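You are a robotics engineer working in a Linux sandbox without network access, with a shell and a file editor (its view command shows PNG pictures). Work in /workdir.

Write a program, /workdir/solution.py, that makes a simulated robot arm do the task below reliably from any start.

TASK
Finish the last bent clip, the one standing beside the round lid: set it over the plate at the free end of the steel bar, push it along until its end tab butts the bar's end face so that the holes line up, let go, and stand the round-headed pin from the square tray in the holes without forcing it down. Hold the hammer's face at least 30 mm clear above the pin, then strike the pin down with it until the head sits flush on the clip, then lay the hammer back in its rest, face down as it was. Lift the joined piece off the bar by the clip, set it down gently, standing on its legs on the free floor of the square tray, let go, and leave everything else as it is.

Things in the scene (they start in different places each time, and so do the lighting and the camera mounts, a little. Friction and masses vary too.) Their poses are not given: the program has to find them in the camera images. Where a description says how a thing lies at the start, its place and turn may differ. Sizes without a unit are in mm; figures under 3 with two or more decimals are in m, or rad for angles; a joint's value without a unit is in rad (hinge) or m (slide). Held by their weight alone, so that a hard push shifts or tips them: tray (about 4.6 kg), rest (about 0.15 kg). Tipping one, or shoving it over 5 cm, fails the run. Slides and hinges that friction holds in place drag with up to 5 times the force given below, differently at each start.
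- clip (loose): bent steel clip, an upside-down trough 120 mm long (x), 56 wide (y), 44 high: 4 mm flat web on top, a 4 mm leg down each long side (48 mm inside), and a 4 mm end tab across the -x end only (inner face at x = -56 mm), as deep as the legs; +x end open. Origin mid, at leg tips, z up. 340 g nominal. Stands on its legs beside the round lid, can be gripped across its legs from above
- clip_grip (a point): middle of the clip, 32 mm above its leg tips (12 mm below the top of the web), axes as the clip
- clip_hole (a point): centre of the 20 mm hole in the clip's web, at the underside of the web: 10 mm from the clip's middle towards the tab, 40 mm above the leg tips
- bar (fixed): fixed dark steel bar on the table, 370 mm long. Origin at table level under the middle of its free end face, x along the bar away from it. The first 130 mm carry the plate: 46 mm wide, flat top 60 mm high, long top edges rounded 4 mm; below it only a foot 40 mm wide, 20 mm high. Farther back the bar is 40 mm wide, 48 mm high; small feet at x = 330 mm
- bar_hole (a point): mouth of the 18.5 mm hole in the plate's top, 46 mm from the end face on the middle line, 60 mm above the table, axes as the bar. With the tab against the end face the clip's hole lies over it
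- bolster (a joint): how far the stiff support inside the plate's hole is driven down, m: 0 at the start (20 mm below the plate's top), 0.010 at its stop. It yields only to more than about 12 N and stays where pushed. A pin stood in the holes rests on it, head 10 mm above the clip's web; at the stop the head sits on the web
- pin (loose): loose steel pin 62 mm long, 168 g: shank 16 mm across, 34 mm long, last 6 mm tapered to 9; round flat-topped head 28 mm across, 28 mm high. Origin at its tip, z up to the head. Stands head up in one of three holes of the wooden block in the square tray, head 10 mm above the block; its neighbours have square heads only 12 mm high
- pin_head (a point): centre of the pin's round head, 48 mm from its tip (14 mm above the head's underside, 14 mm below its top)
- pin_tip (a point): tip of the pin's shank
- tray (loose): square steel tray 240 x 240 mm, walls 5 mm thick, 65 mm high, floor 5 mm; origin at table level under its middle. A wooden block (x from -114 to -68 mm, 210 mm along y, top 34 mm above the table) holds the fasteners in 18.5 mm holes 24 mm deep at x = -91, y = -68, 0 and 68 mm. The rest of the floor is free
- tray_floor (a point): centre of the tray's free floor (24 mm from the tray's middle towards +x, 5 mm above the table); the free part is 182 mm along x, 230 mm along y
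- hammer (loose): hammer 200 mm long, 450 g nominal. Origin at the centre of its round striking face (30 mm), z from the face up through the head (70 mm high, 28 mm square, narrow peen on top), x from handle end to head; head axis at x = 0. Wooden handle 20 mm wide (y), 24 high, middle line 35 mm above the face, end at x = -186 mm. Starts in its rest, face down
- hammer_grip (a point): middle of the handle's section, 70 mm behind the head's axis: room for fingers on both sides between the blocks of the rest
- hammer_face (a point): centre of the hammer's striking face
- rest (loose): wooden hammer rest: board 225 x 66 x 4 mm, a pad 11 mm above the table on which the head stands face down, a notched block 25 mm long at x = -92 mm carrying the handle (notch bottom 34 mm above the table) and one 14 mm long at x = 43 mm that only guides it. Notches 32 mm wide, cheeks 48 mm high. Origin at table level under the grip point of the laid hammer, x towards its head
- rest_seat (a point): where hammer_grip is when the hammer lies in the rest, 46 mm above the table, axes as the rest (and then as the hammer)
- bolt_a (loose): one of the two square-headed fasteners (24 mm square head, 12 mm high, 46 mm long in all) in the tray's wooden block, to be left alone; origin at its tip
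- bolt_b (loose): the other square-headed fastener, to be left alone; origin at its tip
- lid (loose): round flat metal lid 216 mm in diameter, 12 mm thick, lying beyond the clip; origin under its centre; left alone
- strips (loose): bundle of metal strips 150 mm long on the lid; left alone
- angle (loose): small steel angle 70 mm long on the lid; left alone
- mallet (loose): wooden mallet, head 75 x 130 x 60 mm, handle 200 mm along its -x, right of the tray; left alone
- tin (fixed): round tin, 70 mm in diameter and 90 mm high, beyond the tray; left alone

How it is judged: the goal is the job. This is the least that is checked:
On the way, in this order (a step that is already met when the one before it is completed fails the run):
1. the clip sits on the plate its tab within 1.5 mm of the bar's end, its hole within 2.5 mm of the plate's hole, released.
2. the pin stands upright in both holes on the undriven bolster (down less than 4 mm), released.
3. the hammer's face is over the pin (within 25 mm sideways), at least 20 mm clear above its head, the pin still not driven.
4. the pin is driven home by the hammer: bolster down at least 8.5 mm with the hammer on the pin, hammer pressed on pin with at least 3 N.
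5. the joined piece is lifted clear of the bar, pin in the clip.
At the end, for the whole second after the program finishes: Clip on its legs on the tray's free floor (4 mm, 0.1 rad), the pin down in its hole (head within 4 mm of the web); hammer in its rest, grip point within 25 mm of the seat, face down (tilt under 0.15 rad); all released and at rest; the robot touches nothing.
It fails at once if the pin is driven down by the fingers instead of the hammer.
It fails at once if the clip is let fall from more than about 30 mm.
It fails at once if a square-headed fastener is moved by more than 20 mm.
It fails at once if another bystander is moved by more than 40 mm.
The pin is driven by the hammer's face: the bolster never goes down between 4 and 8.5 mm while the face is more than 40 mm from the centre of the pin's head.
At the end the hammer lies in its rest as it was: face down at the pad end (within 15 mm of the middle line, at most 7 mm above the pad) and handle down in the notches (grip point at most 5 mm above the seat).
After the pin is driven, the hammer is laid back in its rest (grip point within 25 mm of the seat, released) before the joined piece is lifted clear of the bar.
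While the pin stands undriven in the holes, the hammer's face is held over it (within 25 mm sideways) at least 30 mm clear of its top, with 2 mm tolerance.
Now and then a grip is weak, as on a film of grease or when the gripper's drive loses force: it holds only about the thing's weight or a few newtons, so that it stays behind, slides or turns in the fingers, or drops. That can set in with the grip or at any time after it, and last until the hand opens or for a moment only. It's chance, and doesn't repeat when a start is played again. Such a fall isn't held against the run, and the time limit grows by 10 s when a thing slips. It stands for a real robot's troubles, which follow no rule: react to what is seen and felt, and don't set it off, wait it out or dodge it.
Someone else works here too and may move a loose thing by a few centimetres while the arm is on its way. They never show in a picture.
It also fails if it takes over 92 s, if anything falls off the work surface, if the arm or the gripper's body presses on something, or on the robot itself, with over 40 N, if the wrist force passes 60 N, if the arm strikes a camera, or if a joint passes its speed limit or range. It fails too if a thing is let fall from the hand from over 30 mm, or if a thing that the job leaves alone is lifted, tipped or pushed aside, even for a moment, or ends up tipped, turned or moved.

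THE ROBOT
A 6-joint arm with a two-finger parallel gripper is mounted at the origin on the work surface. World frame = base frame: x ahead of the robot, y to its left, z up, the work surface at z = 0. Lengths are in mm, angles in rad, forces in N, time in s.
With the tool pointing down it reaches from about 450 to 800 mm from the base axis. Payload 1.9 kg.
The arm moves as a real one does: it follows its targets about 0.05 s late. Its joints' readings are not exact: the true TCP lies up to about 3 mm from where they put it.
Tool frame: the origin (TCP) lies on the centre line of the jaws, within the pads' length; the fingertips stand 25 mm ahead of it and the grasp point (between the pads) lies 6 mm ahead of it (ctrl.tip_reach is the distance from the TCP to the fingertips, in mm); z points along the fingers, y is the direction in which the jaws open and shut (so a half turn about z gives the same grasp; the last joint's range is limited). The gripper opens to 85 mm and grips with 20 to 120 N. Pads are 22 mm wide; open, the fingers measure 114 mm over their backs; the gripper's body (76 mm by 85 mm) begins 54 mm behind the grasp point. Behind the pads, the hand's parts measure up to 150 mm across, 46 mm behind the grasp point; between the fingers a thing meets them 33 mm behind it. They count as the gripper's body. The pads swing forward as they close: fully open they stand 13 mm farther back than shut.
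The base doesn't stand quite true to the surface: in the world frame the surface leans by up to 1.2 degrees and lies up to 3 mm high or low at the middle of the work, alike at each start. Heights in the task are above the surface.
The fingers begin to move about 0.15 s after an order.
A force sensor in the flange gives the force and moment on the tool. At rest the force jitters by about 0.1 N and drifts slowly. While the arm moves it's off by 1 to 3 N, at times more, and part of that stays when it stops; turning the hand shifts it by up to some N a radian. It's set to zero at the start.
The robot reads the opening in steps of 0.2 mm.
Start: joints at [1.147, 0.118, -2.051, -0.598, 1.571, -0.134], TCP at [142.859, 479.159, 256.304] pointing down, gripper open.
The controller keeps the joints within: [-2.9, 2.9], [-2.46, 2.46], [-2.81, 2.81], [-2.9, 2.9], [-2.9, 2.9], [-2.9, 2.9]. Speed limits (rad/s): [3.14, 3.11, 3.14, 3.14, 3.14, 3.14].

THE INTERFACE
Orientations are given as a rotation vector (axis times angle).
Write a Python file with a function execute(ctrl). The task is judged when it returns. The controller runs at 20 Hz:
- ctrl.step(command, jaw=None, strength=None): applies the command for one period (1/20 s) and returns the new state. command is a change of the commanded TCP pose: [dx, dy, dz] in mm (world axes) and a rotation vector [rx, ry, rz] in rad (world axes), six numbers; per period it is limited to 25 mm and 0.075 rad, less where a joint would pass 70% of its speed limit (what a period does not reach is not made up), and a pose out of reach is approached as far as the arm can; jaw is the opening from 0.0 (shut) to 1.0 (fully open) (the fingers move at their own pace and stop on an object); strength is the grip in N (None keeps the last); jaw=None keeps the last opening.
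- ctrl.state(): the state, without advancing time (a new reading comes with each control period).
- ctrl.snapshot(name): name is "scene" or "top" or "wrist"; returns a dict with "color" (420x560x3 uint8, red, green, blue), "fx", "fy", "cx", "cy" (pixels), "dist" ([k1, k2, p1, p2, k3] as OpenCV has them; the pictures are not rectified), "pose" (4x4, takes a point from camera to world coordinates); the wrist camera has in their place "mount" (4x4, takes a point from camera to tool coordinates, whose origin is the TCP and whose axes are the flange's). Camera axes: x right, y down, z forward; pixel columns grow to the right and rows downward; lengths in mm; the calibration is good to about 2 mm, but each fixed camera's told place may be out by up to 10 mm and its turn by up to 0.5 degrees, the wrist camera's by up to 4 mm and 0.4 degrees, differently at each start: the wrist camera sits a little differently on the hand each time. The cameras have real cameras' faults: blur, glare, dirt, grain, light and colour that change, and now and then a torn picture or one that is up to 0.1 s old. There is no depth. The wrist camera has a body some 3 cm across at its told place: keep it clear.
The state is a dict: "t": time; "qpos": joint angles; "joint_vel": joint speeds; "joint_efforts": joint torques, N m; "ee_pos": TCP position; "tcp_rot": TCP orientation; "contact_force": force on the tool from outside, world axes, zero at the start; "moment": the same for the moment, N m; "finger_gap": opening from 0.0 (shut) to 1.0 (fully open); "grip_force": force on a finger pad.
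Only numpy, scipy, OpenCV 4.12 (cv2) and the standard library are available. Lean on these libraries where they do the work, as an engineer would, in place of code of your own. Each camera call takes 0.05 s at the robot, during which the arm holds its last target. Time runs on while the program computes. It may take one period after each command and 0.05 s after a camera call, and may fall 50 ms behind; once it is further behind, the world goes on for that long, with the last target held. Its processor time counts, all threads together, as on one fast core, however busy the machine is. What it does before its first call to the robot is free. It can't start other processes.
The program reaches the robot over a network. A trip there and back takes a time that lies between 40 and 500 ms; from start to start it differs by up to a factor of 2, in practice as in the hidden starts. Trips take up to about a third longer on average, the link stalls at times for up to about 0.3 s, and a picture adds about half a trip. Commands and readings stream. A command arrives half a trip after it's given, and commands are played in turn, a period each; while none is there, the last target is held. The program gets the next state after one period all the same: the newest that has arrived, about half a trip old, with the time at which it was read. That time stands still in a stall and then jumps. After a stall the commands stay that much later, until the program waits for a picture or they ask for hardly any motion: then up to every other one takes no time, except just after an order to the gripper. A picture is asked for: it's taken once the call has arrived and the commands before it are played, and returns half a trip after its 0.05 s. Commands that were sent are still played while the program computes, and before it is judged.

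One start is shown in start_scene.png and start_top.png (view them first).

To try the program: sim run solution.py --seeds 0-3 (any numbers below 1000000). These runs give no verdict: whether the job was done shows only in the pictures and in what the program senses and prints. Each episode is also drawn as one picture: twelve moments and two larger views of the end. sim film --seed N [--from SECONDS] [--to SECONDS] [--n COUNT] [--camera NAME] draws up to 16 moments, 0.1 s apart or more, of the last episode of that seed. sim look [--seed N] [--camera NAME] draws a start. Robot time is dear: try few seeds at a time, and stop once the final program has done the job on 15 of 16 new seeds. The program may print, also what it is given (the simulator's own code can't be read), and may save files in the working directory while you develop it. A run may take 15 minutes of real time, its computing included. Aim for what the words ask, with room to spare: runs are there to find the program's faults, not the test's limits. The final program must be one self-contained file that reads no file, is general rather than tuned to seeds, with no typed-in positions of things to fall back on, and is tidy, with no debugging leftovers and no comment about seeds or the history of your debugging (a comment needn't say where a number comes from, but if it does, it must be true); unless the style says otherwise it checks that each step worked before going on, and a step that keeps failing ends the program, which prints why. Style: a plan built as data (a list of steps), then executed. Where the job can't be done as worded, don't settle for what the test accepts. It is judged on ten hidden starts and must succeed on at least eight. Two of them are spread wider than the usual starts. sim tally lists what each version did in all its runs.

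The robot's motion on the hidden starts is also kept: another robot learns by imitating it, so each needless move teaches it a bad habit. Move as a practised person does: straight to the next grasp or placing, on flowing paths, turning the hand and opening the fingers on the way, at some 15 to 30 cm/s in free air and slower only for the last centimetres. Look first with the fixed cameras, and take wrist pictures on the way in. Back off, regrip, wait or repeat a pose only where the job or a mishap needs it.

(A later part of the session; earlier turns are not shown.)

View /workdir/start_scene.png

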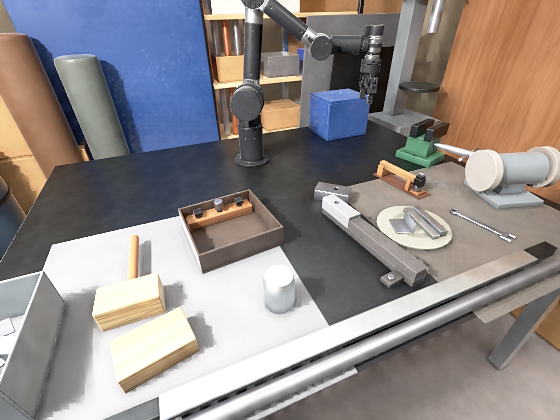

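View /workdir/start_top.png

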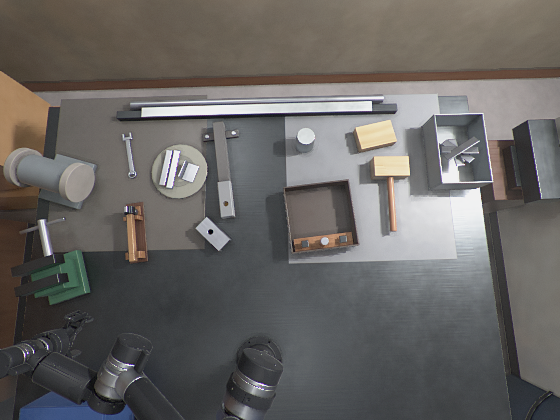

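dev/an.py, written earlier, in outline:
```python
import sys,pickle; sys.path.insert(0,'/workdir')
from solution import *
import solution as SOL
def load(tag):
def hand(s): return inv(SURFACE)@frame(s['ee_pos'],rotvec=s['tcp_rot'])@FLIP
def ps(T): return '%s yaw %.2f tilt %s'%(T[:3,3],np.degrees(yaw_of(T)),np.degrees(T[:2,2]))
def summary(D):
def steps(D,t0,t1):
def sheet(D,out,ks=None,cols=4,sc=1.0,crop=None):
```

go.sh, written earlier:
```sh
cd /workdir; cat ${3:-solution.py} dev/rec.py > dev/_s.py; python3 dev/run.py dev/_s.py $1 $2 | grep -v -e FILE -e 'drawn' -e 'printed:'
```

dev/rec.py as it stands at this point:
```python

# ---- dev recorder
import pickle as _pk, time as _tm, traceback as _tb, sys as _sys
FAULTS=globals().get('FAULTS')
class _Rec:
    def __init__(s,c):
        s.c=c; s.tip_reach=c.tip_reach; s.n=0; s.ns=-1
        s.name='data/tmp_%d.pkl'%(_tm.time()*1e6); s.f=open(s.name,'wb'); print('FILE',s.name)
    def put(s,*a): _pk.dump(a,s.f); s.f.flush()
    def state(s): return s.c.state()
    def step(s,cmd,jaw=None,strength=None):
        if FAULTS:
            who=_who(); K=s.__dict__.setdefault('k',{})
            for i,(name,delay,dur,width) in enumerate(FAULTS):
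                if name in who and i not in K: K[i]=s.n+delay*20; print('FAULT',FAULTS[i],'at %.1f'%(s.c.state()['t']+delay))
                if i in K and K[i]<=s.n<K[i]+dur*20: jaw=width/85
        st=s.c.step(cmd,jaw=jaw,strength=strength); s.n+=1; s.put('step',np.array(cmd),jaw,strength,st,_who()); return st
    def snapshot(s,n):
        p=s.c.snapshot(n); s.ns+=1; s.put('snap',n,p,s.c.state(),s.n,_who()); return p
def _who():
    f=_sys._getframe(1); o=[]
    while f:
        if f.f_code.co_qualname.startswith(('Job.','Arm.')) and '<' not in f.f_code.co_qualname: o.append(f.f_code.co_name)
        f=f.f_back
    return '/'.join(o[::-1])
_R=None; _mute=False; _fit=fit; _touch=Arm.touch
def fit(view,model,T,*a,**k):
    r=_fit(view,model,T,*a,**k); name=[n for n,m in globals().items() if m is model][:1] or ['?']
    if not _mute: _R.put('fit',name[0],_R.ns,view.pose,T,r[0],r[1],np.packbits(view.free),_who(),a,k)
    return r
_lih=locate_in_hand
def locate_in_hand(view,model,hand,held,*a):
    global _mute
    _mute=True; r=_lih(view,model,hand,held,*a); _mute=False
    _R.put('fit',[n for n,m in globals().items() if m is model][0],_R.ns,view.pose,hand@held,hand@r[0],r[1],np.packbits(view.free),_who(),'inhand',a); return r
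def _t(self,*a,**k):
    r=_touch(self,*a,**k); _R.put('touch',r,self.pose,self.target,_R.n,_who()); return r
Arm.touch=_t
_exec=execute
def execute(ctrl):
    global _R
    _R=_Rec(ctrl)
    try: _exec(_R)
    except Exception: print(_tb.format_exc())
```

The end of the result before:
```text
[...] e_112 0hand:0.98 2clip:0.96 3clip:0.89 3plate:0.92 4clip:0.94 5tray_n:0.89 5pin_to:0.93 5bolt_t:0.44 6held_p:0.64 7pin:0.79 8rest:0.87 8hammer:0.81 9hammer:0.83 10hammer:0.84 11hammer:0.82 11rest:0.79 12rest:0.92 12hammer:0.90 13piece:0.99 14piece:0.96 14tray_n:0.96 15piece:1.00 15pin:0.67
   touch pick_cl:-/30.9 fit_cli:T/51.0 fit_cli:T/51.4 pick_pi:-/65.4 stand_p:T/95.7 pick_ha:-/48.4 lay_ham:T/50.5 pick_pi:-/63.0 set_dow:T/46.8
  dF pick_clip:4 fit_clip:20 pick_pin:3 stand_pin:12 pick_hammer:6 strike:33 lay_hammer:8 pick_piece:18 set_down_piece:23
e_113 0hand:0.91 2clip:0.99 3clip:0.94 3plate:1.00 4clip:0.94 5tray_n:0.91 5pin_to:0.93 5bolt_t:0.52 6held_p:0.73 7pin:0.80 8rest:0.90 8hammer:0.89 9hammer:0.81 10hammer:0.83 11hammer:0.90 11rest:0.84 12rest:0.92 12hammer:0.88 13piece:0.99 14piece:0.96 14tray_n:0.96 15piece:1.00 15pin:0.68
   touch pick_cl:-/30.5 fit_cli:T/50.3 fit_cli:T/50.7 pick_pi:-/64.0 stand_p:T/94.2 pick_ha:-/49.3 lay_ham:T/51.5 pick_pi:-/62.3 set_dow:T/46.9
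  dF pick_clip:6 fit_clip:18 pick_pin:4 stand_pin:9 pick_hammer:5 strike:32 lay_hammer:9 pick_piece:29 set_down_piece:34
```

```bash
cd /workdir && python3 -c "
import sys; sys.path.insert(0,'dev')
from an import *
for t in 'd_107 e_110 e_111 e_112'.split():
    D=load(t); print(t); C=[f for f in D['fit'] if f[0]=='CLIP'][-1][4]; on=0
    for c,s in zip(D['cmd'],D['step']):
        if 'blow' in s[4]: on=9
        if on: 
            on-=1; h=hand(s[3]); z=h[2,3]-39.3-(C[2,3]-20.7+102)
            if z<14: print('%.2f'%s[3]['t'],'face %.1f'%z,'lag',s[3]['ee_pos']-c,s[3]['contact_force'],s[3]['moment'],s[4][7:11])
"
```

```text
d_107
31.11 face 12.9 lag [ 1.57 -0.73 23.71] [-4.07  4.17 -4.41] [ 0.   -0.1  -0.08] blow
31.16 face -1.1 lag [-0.83 -0.85 11.6 ] [-4.99  4.02 -5.15] [ 0.08  0.1  -0.12] blow
31.21 face -9.6 lag [-1.42 -0.94  4.47] [-7.55  5.61  5.96] [ 0.03 -0.04 -0.07] blow
31.26 face -12.9 lag [-0.86 -1.1   1.84] [-6.73  5.6   6.7 ] [ 0.    0.14 -0.16] blow
31.31 face -13.6 lag [-0.25 -1.23  1.33] [-6.75  4.89  6.07] [-0.07  0.15 -0.16] blow
31.37 face -13.4 lag [ 0.2  -1.38  1.5 ] [-5.14  4.13 -1.09] [ 0.01  0.04 -0.12] blow
31.41 face -13.4 lag [ 0.14 -1.48  1.5 ] [-5.46  4.47 -1.38] [ 0.    0.03 -0.12] blow
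31.47 face -13.4 lag [ 0.03 -1.38  1.5 ] [-5.36  3.83 -2.65] [ 0.04  0.04 -0.11] blow
31.51 face -13.4 lag [-0.03 -1.17  1.49] [-5.18  3.81 -3.49] [ 0.05  0.02 -0.1 ] blow
31.56 face -13.5 lag [ 0.01 -0.9   1.44] [-5.26  3.91 -2.55] [ 0.02  0.05 -0.12] blow
31.61 face -13.6 lag [ 0.09 -0.69  0.79] [-5.49  3.53 -1.34] [-0.05  0.06 -0.12] move
31.66 face -13.6 lag [ 0.16 -0.5  -0.98] [-5.59  3.71 -0.12] [-0.13  0.05 -0.14] move
31.71 face -13.7 lag [ 0.17 -0.32 -3.95] [-5.79  2.75 -0.69] [-0.14  0.02 -0.11] move
31.76 face -13.5 lag [ 0.03 -0.11 -8.04] [-4.39  3.44 -2.44] [-0.   -0.15 -0.07] move
31.82 face -13.2 lag [ -1.72   0.36 -12.61] [-6.18  3.15 -5.39] [ 0.1   0.01 -0.06] move
31.86 face -11.4 lag [ -2.93   0.67 -15.92] [-5.89  4.04 -4.68] [ 0.08  0.08 -0.13] move
31.92 face -6.3 lag [ -3.23   0.79 -15.22] [-4.82  3.23 -4.12] [ 0.08  0.04 -0.1 ] move
31.95 face -2.4 lag [ -2.92   0.78 -14.77] [-4.4   3.32 -3.73] [ 0.05  0.05 -0.09] move
e_110
33.79 face 12.9 lag [ 2.29  0.08 25.14] [-12.33   3.46  -3.18] [-0.03 -0.19 -0.3 ] blow
33.83 face 3.2 lag [ 2.19 -0.21 17.43] [-11.21   3.08  -3.59] [-0.04 -0.3  -0.29] blow
33.89 face -7.7 lag [ 1.81 -0.44  7.91] [-13.37   5.51   8.43] [-0.12 -0.25 -0.31] blow
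33.94 face -11.8 lag [ 2.03 -0.52  4.53] [-13.87   4.12   6.51] [-0.06 -0.14 -0.32] blow
33.99 face -12.9 lag [ 2.33 -0.54  3.62] [-13.44   3.81   5.35] [-0.14 -0.2  -0.34] blow
34.03 face -12.8 lag [ 2.7  -0.57  3.7 ] [-11.76   3.62   1.82] [-0.13 -0.23 -0.32] blow
34.08 face -12.9 lag [ 2.65 -0.66  3.64] [-12.24   4.34   2.24] [-0.12 -0.27 -0.3 ] blow
34.13 face -13.0 lag [ 2.43 -0.8   3.57] [-11.78   4.67   3.36] [-0.08 -0.37 -0.27] blow
34.18 face -13.0 lag [ 2.27 -0.85  3.5 ] [-11.16   4.56   4.46] [-0.04 -0.45 -0.26] blow
34.24 face -13.1 lag [ 2.11 -0.87  3.44] [-10.79   4.73   5.07] [-0.05 -0.56 -0.24] blow
34.29 face -13.2 lag [ 2.02 -0.74  2.79] [-10.95   4.8    6.53] [-0.06 -0.58 -0.24] move
34.33 face -13.2 lag [ 2.04 -0.63  1.07] [-10.79   4.55   6.63] [-0.07 -0.58 -0.24] move
34.38 face -13.2 lag [ 2.05 -0.55 -1.95] [-10.86   4.36   7.08] [-0.1  -0.56 -0.24] move
34.44 face -13.1 lag [ 2.02 -0.5  -6.2 ] [-9.88  4.33  4.18] [-0.04 -0.65 -0.22] move
34.48 face -13.0 lag [  1.2   -0.47 -11.15] [-8.9   3.13  0.51] [-0.15 -0.67 -0.24] move
34.54 face -11.9 lag [ -1.3   -0.37 -15.45] [-11.16   3.6   -5.72] [-0.02 -0.26 -0.3 ] move
34.59 face -8.8 lag [ -2.95  -0.25 -17.06] [-12.14   3.41  -4.27] [-0.01 -0.23 -0.31] move
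34.63 face -4.4 lag [ -3.14  -0.22 -16.3 ] [-11.83   3.48  -3.89] [-0.02 -0.25 -0.29] move
e_111
30.93 face -0.2 lag [ 2.21 -1.97 13.67] [-3.75 -2.87 -6.28] [0.17 0.03 0.01] blow
30.98 face -9.4 lag [ 1.25 -2.02  5.78] [-6.89 -1.52  4.28] [ 0.15 -0.15  0.04] blow
31.02 face -12.6 lag [ 1.67 -2.05  3.39] [-6.   -2.21  4.69] [ 0.15 -0.02  0.01] blow
31.07 face -12.6 lag [ 2.38 -2.19  3.51] [-5.46 -2.89  2.35] [ 0.05  0.04 -0.  ] blow
31.12 face -12.6 lag [ 2.45 -2.19  3.55] [-4.81 -3.37 -0.62] [0.07 0.01 0.  ] blow
31.18 face -12.7 lag [ 2.17 -1.95  3.45] [-4.52 -3.96  0.01] [-0.07 -0.13  0.01] blow
31.23 face -12.8 lag [ 1.92 -1.72  3.37] [-4.4  -3.88  1.35] [-0.13 -0.19  0.01] blow
31.25 face -12.8 lag [ 1.82 -1.57  3.33] [-3.7  -4.16  1.36] [-0.19 -0.18  0.01] blow
31.25 face -12.8 lag [ 1.82 -1.57  3.33] [-3.7  -4.16  1.36] [-0.19 -0.18  0.01] blow
31.25 face -12.8 lag [ 1.82 -1.57  2.77] [-3.7  -4.16  1.36] [-0.19 -0.18  0.01] move
31.43 face -13.1 lag [ 1.7  -0.86  0.76] [-5.83 -4.95  8.27] [-0.65 -0.09 -0.07] move
31.48 face -13.1 lag [ 1.73 -0.76 -2.25] [-5.82 -5.23  8.26] [-0.64 -0.16 -0.06] move
31.52 face -13.1 lag [ 1.73 -0.69 -6.56] [-5.16 -5.13  7.77] [-0.64 -0.24 -0.04] move
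31.57 face -12.9 lag [  1.3   -0.54 -11.41] [-3.19 -4.37  3.65] [-0.16 -0.47  0.05] move
31.62 face -12.4 lag [ -0.48  -0.22 -16.15] [-4.83 -3.68 -3.48] [ 0.16 -0.1   0.04] move
31.68 face -10.6 lag [ -2.76   0.16 -19.06] [-5.12 -2.56 -6.51] [0.24 0.12 0.  ] move
31.72 face -7.1 lag [ -3.56   0.33 -19.15] [-5.56 -1.98 -5.96] [0.2  0.11 0.  ] move
e_112
28.76 face 3.4 lag [ 0.48 -1.08 15.82] [-0.51 -2.66 -5.06] [0.07 0.11 0.1 ] blow
28.80 face -7.1 lag [-0.8  -1.3   7.29] [-2.69 -0.49 11.95] [ 0.   -0.27  0.13] blow
28.85 face -13.2 lag [-0.57 -1.27  2.48] [-8.86  0.83 26.43] [-0.46  0.34  0.02] blow
28.91 face -13.1 lag [ 1.38 -1.73  3.37] [-4.62 -1.97 20.3 ] [-0.51  0.36 -0.04] blow
28.94 face -13.0 lag [ 1.59 -1.77  3.62] [-4.39 -1.9  16.45] [-0.49  0.35 -0.03] blow
29.00 face -13.0 lag [ 1.72 -1.79  3.69] [-3.96 -2.86 13.23] [-0.52  0.32 -0.04] blow
29.05 face -12.9 lag [ 1.81 -1.81  3.73] [-3.7  -3.2  11.55] [-0.51  0.3  -0.03] blow
29.10 face -12.9 lag [ 1.84 -1.78  3.74] [-3.74 -3.   11.73] [-0.51  0.31 -0.03] blow
29.15 face -12.9 lag [ 1.83 -1.8   3.74] [-3.89 -3.14 11.69] [-0.51  0.31 -0.01] blow
29.20 face -12.9 lag [ 1.81 -1.79  3.72] [-3.52 -3.23 11.76] [-0.51  0.3  -0.02] blow
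29.24 face -12.9 lag [ 1.81 -1.78  3.17] [-3.51 -2.95 11.75] [-0.51  0.31 -0.04] move
29.30 face -12.9 lag [ 1.83 -1.78  1.48] [-3.79 -2.75 11.72] [-0.51  0.31 -0.03] move
29.36 face -12.9 lag [ 1.84 -1.77 -1.5 ] [-3.34 -2.58 10.26] [-0.52  0.29 -0.02] move
29.41 face -12.7 lag [ 1.37 -1.71 -5.57] [ 1.15 -2.85  2.89] [-0.24 -0.49  0.13] move
29.42 face -12.6 lag [  1.19  -1.67 -10.58] [ 1.46 -2.47  2.14] [-0.16 -0.46  0.14] move
29.42 face -12.6 lag [  1.22  -1.65 -15.84] [ 1.46 -2.47  2.14] [-0.16 -0.46  0.14] move
29.42 face -12.6 lag [  1.24  -1.63 -20.54] [ 1.46 -2.47  2.14] [-0.16 -0.46  0.14] move
29.42 face -12.6 lag [  1.26  -1.62 -24.12] [ 1.46 -2.47  2.14] [-0.16 -0.46  0.14] move
```

```bash
cd /workdir && (cat solution.py; cat <<'EOF'
def _press(self,bottom):
    top=above(bottom,15)
    self.move((above(top,5),BRISK)); f0=self.force[2]
    for aim in self.path([(above(top,-24),9)]):
        self.advance(aim)
        if self.force[2]-f0>30: break
    self.move((above(top,10),SLOW)); self.look()
    raise SystemExit
Arm.blow=_press
EOF
) > dev/x3.py; sed -i 's/except Exception: print(_tb/except SystemExit: pass\n    except Exception: print(_tb/' dev/rec.py; bash dev/go.sh 107,111 p dev/x3.py; python3 -c "
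import sys; sys.path.insert(0,'dev')
from an import *
import matplotlib
" 2>&1 | tail -1; python3 -c "
import sys; sys.path.insert(0,'dev')
from an import *
for t in 'p_107 p_111'.split():
    D=load(t); print(t); C=[f for f in D['fit'] if f[0]=='CLIP'][-1][4]; print(C[:3,3],[(r[4][:9],r[1][2,3].round(1)) for r in D['touch']],[(f[0],f[4][2,3].round(1)) for f in D['fit'] if f[0] in ('PIN','PLATE','HAMMER','REST')]); last=99
    for c,s in zip(D['cmd'],D['step']):
        if s[4].startswith('strike'):
            h=hand(s[3]); z=h[2,3]-39.3-(C[2,3]-20.7+102)
            if z<4 and norm(h[:2,3]-C[:2,3])<90 and (abs(z-last)>.7 or s[3]['contact_force'][2]>12): last=z; print('%.2f'%s[3]['t'],'face %.1f'%z,'lag',s[3]['ee_pos']-c,s[3]['contact_force'],s[3]['moment'])
"
```

```text
seed 107: ran (37.91 s, 0.53 s of it while the program computed)
  peaks (forces smoothed over 0.04 s; joint_speed as a share of its limit): {'wrist_N': 43.11, 'joint_speed': 0.62}
seed 111: ran (37.44 s, 0.5 s of it while the program computed)
  peaks (forces smoothed over 0.04 s; joint_speed as a share of its limit): {'wrist_N': 34.08, 'joint_speed': 0.47}
2 run

ModuleNotFoundError: No module named 'matplotlib'
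p_107
[482.56 -52.31  21.73] [('pick_clip', np.float64(31.1)), ('fit_clip/', np.float64(51.4)), ('fit_clip', np.float64(51.7)), ('pick_pin/', np.float64(64.1)), ('stand_pin', np.float64(94.1)), ('pick_hamm', np.float64(48.7))] [('PLATE', np.float64(-0.1)), ('PLATE', np.float64(-0.0)), ('PLATE', np.float64(-0.0)), ('PLATE', np.float64(-0.1)), ('PLATE', np.float64(-0.1)), ('PLATE', np.float64(-0.1)), ('PLATE', np.float64(-0.0)), ('PLATE', np.float64(-0.1)), ('PIN', np.float64(40.3)), ('REST', np.float64(-0.6)), ('REST', np.float64(0.0)), ('REST', np.float64(-0.5)), ('REST', np.float64(-0.6)), ('REST', np.float64(-0.7)), ('REST', np.float64(-0.8)), ('REST', np.float64(-0.4)), ('REST', np.float64(-0.8)), ('HAMMER', np.float64(10.5)), ('HAMMER', np.float64(10.5)), ('HAMMER', np.float64(10.5)), ('HAMMER', np.float64(10.5)), ('HAMMER', np.float64(10.6)), ('HAMMER', np.float64(10.6)), ('HAMMER', np.float64(10.6)), ('HAMMER', np.float64(10.4)), ('REST', np.float64(-0.8)), ('HAMMER', np.float64(147.4))]
31.77 face 3.9 lag [0.19 0.02 1.97] [-5.41  3.22 -4.09] [ 0.05  0.01 -0.07]
31.83 face 3.1 lag [0.13 0.12 1.65] [-5.62  3.33 -3.6 ] [ 0.06 -0.01 -0.07]
31.93 face 2.1 lag [0.11 0.18 1.55] [-5.27  3.79 -3.43] [ 0.06  0.01 -0.1 ]
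32.02 face 1.2 lag [0.11 0.21 1.61] [-5.27  3.71 -3.23] [ 0.07  0.02 -0.1 ]
32.12 face 0.4 lag [0.1  0.22 1.68] [-5.48  3.38 -3.44] [ 0.06  0.02 -0.08]
32.43 face -1.5 lag [-0.01  0.23  2.48] [-5.73  3.1  -2.65] [ 0.08  0.05 -0.05]
32.68 face -2.6 lag [0.18 0.18 3.61] [-5.43  3.35 -3.19] [ 0.08  0.05 -0.08]
32.88 face -3.3 lag [ 1.14 -0.12  4.7 ] [-6.48  4.43  6.12] [-0.18  0.07 -0.14]
32.98 face -4.2 lag [ 1.12 -0.13  4.67] [-7.05  4.23  5.36] [-0.16  0.07 -0.12]
33.08 face -5.1 lag [ 1.05 -0.11  4.67] [-6.83  4.46  5.77] [-0.16  0.07 -0.13]
33.18 face -6.1 lag [ 1.06 -0.14  4.6 ] [-7.02  4.63  5.68] [-0.16  0.06 -0.12]
33.27 face -6.9 lag [ 1.06 -0.12  4.75] [-6.81  4.54  5.93] [-0.15  0.08 -0.13]
33.38 face -7.9 lag [ 1.06 -0.13  4.61] [-6.78  4.52  5.98] [-0.15  0.08 -0.14]
33.52 face -9.2 lag [ 1.06 -0.14  4.67] [-6.89  4.32  5.82] [-0.15  0.09 -0.13]
33.63 face -10.2 lag [ 1.06 -0.15  4.59] [-6.69  4.75  6.39] [-0.14  0.11 -0.13]
33.73 face -11.1 lag [ 1.05 -0.14  4.59] [-6.12  4.62  6.07] [-0.15  0.1  -0.14]
33.83 face -11.9 lag [ 1.06 -0.15  4.66] [-6.35  4.49  6.06] [-0.14  0.1  -0.15]
33.92 face -12.7 lag [ 1.04 -0.15  4.72] [-6.68  4.65  6.12] [-0.15  0.1  -0.13]
34.03 face -13.5 lag [ 1.28 -0.21  4.88] [-7.82  5.1   9.83] [-0.18  0.27 -0.18]
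34.08 face -13.7 lag [ 1.51 -0.24  5.14] [-8.23  5.04 12.49] [-0.25  0.34 -0.2 ]
34.13 face -13.8 lag [ 1.82 -0.31  5.51] [-8.59  4.76 14.85] [-0.31  0.4  -0.2 ]
34.18 face -13.9 lag [ 2.1  -0.35  5.85] [-9.07  5.39 16.75] [-0.34  0.43 -0.2 ]
34.23 face -14.0 lag [ 2.37 -0.43  6.19] [-8.85  5.2  18.3 ] [-0.4   0.39 -0.21]
34.27 face -14.1 lag [ 2.6  -0.46  6.56] [-9.6   5.44 20.17] [-0.46  0.42 -0.22]
34.33 face -14.2 lag [ 2.93 -0.51  6.88] [-10.4    5.4   22.68] [-0.54  0.45 -0.24]
34.38 face -14.3 lag [ 3.22 -0.56  7.22] [-10.88   5.75  25.02] [-0.6   0.47 -0.25]
34.43 face -14.4 lag [ 3.49 -0.59  7.55] [-11.01   5.63  26.38] [-0.64  0.48 -0.26]
34.48 face -14.5 lag [ 3.77 -0.65  7.88] [-11.23   6.36  28.17] [-0.7   0.5  -0.29]
34.53 face -14.6 lag [ 4.06 -0.72  7.73] [-11.72   6.86  30.52] [-0.73  0.53 -0.31]
34.58 face -14.7 lag [ 4.34 -0.75  7.47] [-11.87   6.37  32.88] [-0.79  0.55 -0.3 ]
34.63 face -14.8 lag [ 4.63 -0.81  7.07] [-12.56   6.98  35.13] [-0.84  0.56 -0.33]
34.68 face -15.0 lag [ 4.91 -0.86  6.45] [-12.55   7.1   37.33] [-0.86  0.62 -0.33]
34.73 face -15.1 lag [ 5.2  -0.91  5.65] [-12.8    6.99  39.53] [-0.93  0.62 -0.36]
34.78 face -15.2 lag [ 5.48 -0.98  4.64] [-13.12   7.45  41.26] [-0.98  0.64 -0.36]
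34.83 face -15.2 lag [ 5.59 -0.98  3.54] [-13.98   7.84  42.79] [-0.96  0.81 -0.4 ]
34.88 face -15.2 lag [ 5.6  -0.96  2.4 ] [-14.35   7.82  42.54] [-0.98  0.83 -0.4 ]
34.93 face -15.2 lag [ 5.61 -0.96  1.2 ] [-14.5    7.84  42.32] [-0.97  0.8  -0.4 ]
34.98 face -15.1 lag [ 5.58 -0.98  0.12] [-11.53   5.71  37.82] [-1.07  0.49 -0.33]
34.98 face -15.1 lag [ 5.59 -0.98 -1.08] [-11.53   5.71  37.82] [-1.07  0.49 -0.33]
35.08 face -14.8 lag [ 4.66 -0.89 -1.94] [ 0.16  2.63 24.53] [-1.32 -1.66  0.03]
35.12 face -14.5 lag [ 3.88 -0.75 -2.91] [-0.24  2.26 19.71] [-1.17 -1.43  0.01]
35.18 face -14.2 lag [ 2.86 -0.54 -3.82] [-1.54  2.81 15.35] [-0.93 -1.17 -0.03]
35.33 face -13.5 lag [ 0.32 -0.07 -6.71] [-3.04  3.58  3.91] [-0.34 -0.48 -0.09]
35.48 face -12.3 lag [-2.28  0.43 -9.07] [-5.26  3.09 -4.89] [ 0.06  0.   -0.07]
35.52 face -11.1 lag [-2.21  0.45 -9.1 ] [-5.45  3.13 -4.34] [ 0.06 -0.01 -0.07]
35.58 face -9.3 lag [-1.66  0.55 -8.47] [-5.36  3.33 -3.37] [ 0.05 -0.01 -0.1 ]
35.62 face -7.4 lag [-1.08  0.54 -7.77] [-5.44  2.93 -3.22] [ 0.06 -0.02 -0.08]
35.68 face -5.4 lag [-0.64  0.52 -6.98] [-4.96  3.49 -3.7 ] [ 0.04 -0.05 -0.08]
35.73 face -3.9 lag [-0.42  0.53 -6.67] [-5.47  3.42 -3.9 ] [ 0.04 -0.03 -0.07]
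35.78 face -2.5 lag [-0.3   0.57 -6.48] [-5.11  2.85 -4.28] [ 0.05 -0.03 -0.06]
35.82 face -1.6 lag [-0.24  0.58 -6.8 ] [-4.84  3.15 -3.89] [ 0.05 -0.   -0.08]
35.93 face 1.4 lag [-0.09  0.62 -5.99] [-5.27  3.65 -4.01] [ 0.06 -0.01 -0.11]
35.98 face 2.7 lag [-0.03  0.64 -5.62] [-4.97  4.22 -4.23] [ 0.02 -0.01 -0.13]
36.02 face 3.7 lag [-0.    0.63 -5.3 ] [-5.02  3.96 -3.97] [ 0.04 -0.02 -0.12]
p_111
[542.93 -31.22  20.86] [('pick_clip', np.float64(30.6)), ('fit_clip/', np.float64(51.3)), ('fit_clip', np.float64(51.6)), ('pick_pin/', np.float64(65.4)), ('stand_pin', np.float64(97.6)), ('pick_hamm', np.float64(49.0))] [('PLATE', np.float64(0.2)), ('PLATE', np.float64(-0.0)), ('PLATE', np.float64(0.3)), ('PLATE', np.float64(0.3)), ('PLATE', np.float64(0.2)), ('PLATE', np.float64(0.2)), ('PLATE', np.float64(0.2)), ('PLATE', np.float64(0.2)), ('PIN', np.float64(39.5)), ('REST', np.float64(-0.1)), ('REST', np.float64(-0.0)), ('REST', np.float64(-0.1)), ('REST', np.float64(-0.2)), ('REST', np.float64(-0.0)), ('REST', np.float64(-0.1)), ('REST', np.float64(-0.2)), ('REST', np.float64(-0.2)), ('HAMMER', np.float64(10.9)), ('HAMMER', np.float64(10.9)), ('HAMMER', np.float64(10.9)), ('HAMMER', np.float64(10.9)), ('HAMMER', np.float64(11.0)), ('HAMMER', np.float64(11.0)), ('HAMMER', np.float64(10.9)), ('HAMMER', np.float64(10.9)), ('REST', np.float64(-0.2)), ('HAMMER', np.float64(145.0))]
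31.67 face 3.5 lag [0.28 0.19 2.84] [-5.14 -3.53 -3.88] [0.2  0.04 0.02]
31.77 face 2.3 lag [0.14 0.23 2.53] [-4.64 -2.9  -4.44] [0.2  0.02 0.01]
31.87 face 1.3 lag [0.1  0.23 2.41] [-4.87 -2.75 -3.6 ] [0.19 0.03 0.01]
31.96 face 0.4 lag [0.08 0.24 2.44] [-5.25 -2.69 -3.86] [0.18 0.03 0.01]
32.06 face -0.5 lag [0.09 0.23 2.45] [-5.45 -2.51 -3.76] [0.18 0.02 0.01]
32.17 face -1.4 lag [0.09 0.2  2.37] [-4.89 -2.95 -3.84] [0.19 0.04 0.01]
32.27 face -2.3 lag [0.07 0.2  2.35] [-4.28 -2.55 -3.78] [0.18 0.04 0.01]
32.51 face -3.1 lag [1.2  0.02 3.89] [-7.08 -1.91  6.18] [ 0.02  0.1  -0.02]
32.62 face -4.2 lag [ 1.01 -0.    3.65] [-6.87 -1.5   5.93] [ 0.04  0.07 -0.01]
32.71 face -5.1 lag [ 0.99 -0.    3.68] [-6.46 -1.61  6.2 ] [ 0.01  0.07 -0.02]
32.81 face -6.0 lag [0.99 0.   3.69] [-6.45 -1.88  5.87] [ 0.05  0.08 -0.  ]
32.92 face -6.9 lag [ 0.99 -0.01  3.61] [-6.61 -1.89  5.45] [ 0.05  0.09 -0.01]
33.01 face -7.8 lag [ 0.98 -0.01  3.68] [-6.45 -1.66  5.94] [ 0.05  0.1  -0.01]
33.11 face -8.7 lag [ 0.96 -0.01  3.64] [-6.57 -1.24  6.05] [ 0.07  0.11 -0.01]
33.21 face -9.6 lag [ 0.97 -0.01  3.66] [-6.46 -1.41  6.27] [ 0.07  0.14 -0.02]
33.41 face -11.4 lag [ 0.94 -0.03  3.62] [-6.17 -2.03  5.53] [0.09 0.11 0.01]
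33.52 face -12.4 lag [ 0.96 -0.03  3.58] [-6.24 -2.12  6.32] [ 0.08  0.14 -0.02]
33.66 face -13.1 lag [ 1.4  -0.14  4.18] [-5.85 -2.09 10.56] [-0.13  0.13 -0.05]
33.77 face -13.3 lag [ 1.97 -0.29  4.86] [-6.82 -1.84 13.75] [-0.25  0.14 -0.07]
33.81 face -13.4 lag [ 2.2  -0.34  5.23] [-6.93 -2.1  15.07] [-0.31  0.17 -0.07]
33.87 face -13.5 lag [ 2.53 -0.39  5.57] [-7.3  -2.17 17.14] [-0.36  0.17 -0.09]
33.92 face -13.6 lag [ 2.8  -0.46  5.91] [-7.51 -1.38 18.87] [-0.42  0.17 -0.09]
33.96 face -13.7 lag [ 3.04 -0.52  6.3 ] [-7.99 -1.49 20.21] [-0.45  0.17 -0.09]
34.01 face -13.8 lag [ 3.31 -0.57  6.65] [-8.65 -1.17 21.62] [-0.5   0.18 -0.1 ]
34.07 face -13.9 lag [ 3.63 -0.64  6.99] [-9.28 -1.31 23.32] [-0.56  0.17 -0.11]
34.12 face -14.0 lag [ 3.9  -0.69  7.34] [-9.01 -1.29 24.82] [-0.61  0.17 -0.11]
34.15 face -14.1 lag [ 4.07 -0.68  7.72] [-9.68 -1.39 25.99] [-0.73  0.2  -0.14]
34.22 face -14.2 lag [ 4.41 -0.7   7.53] [-10.11  -2.03  28.56] [-0.81  0.2  -0.15]
34.27 face -14.3 lag [ 4.68 -0.71  7.28] [-10.08  -1.64  30.74] [-0.87  0.2  -0.17]
34.31 face -14.4 lag [ 4.9  -0.73  6.89] [-10.44  -1.93  31.99] [-0.9   0.19 -0.16]
34.37 face -14.5 lag [ 5.2  -0.74  6.27] [-10.6   -1.26  34.42] [-0.94  0.17 -0.18]
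34.40 face -14.6 lag [ 5.24 -0.74  5.56] [-10.88  -1.68  34.11] [-0.96  0.15 -0.16]
34.47 face -14.5 lag [ 5.24 -0.75  4.68] [-10.64  -1.15  33.89] [-0.98  0.13 -0.17]
34.52 face -14.5 lag [ 5.25 -0.74  3.63] [-10.74  -1.4   34.19] [-0.98  0.13 -0.19]
34.56 face -14.4 lag [ 5.25 -0.76  2.58] [-8.54 -3.15 30.16] [-1.08 -0.13 -0.15]
34.61 face -14.3 lag [ 4.93 -0.76  1.49] [-2.96 -4.2  24.73] [-1.11 -1.16  0.07]
34.67 face -14.1 lag [ 4.29 -0.68  0.56] [-0.75 -3.58 19.47] [-0.87 -1.35  0.14]
34.72 face -13.8 lag [ 3.58 -0.59 -0.41] [-1.63 -3.93 15.41] [-0.75 -1.12  0.12]
34.75 face -13.6 lag [ 3.06 -0.52 -1.44] [-2.18 -4.23 13.12] [-0.62 -0.96  0.09]
34.92 face -12.8 lag [ 0.47 -0.17 -4.23] [-3.51 -3.74  0.35] [-0.02 -0.27  0.04]
35.07 face -11.2 lag [-1.86  0.13 -6.22] [-4.63 -3.03 -4.88] [0.18 0.04 0.01]
35.12 face -9.9 lag [-2.16  0.35 -6.15] [-4.31 -3.08 -4.63] [0.21 0.06 0.01]
35.17 face -8.3 lag [-2.04  0.44 -5.76] [-5.57 -2.82 -5.21] [0.2  0.04 0.01]
35.21 face -6.8 lag [-1.67  0.44 -5.44] [-5.01 -3.38 -4.96] [0.2  0.04 0.02]
35.27 face -4.7 lag [-1.08  0.44 -4.52] [-5.33 -3.71 -4.7 ] [0.2  0.01 0.02]
35.32 face -3.1 lag [-0.71  0.44 -4.07] [-5.   -3.51 -4.94] [0.2  0.01 0.02]
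35.37 face -1.6 lag [-0.48  0.45 -3.78] [-5.39 -3.02 -4.82] [0.19 0.02 0.01]
35.42 face -0.2 lag [-0.36  0.47 -3.63] [-5.18 -3.05 -4.06] [0.19 0.02 0.01]
35.47 face 1.1 lag [-0.28  0.49 -3.51] [-4.81 -2.81 -4.19] [0.19 0.03 0.02]
35.52 face 2.4 lag [-0.21  0.51 -3.33] [-4.95 -3.08 -4.7 ] [0.2  0.03 0.02]
35.56 face 3.4 lag [-0.15  0.51 -3.25] [-4.66 -3.09 -4.87] [0.21 0.02 0.01]
```

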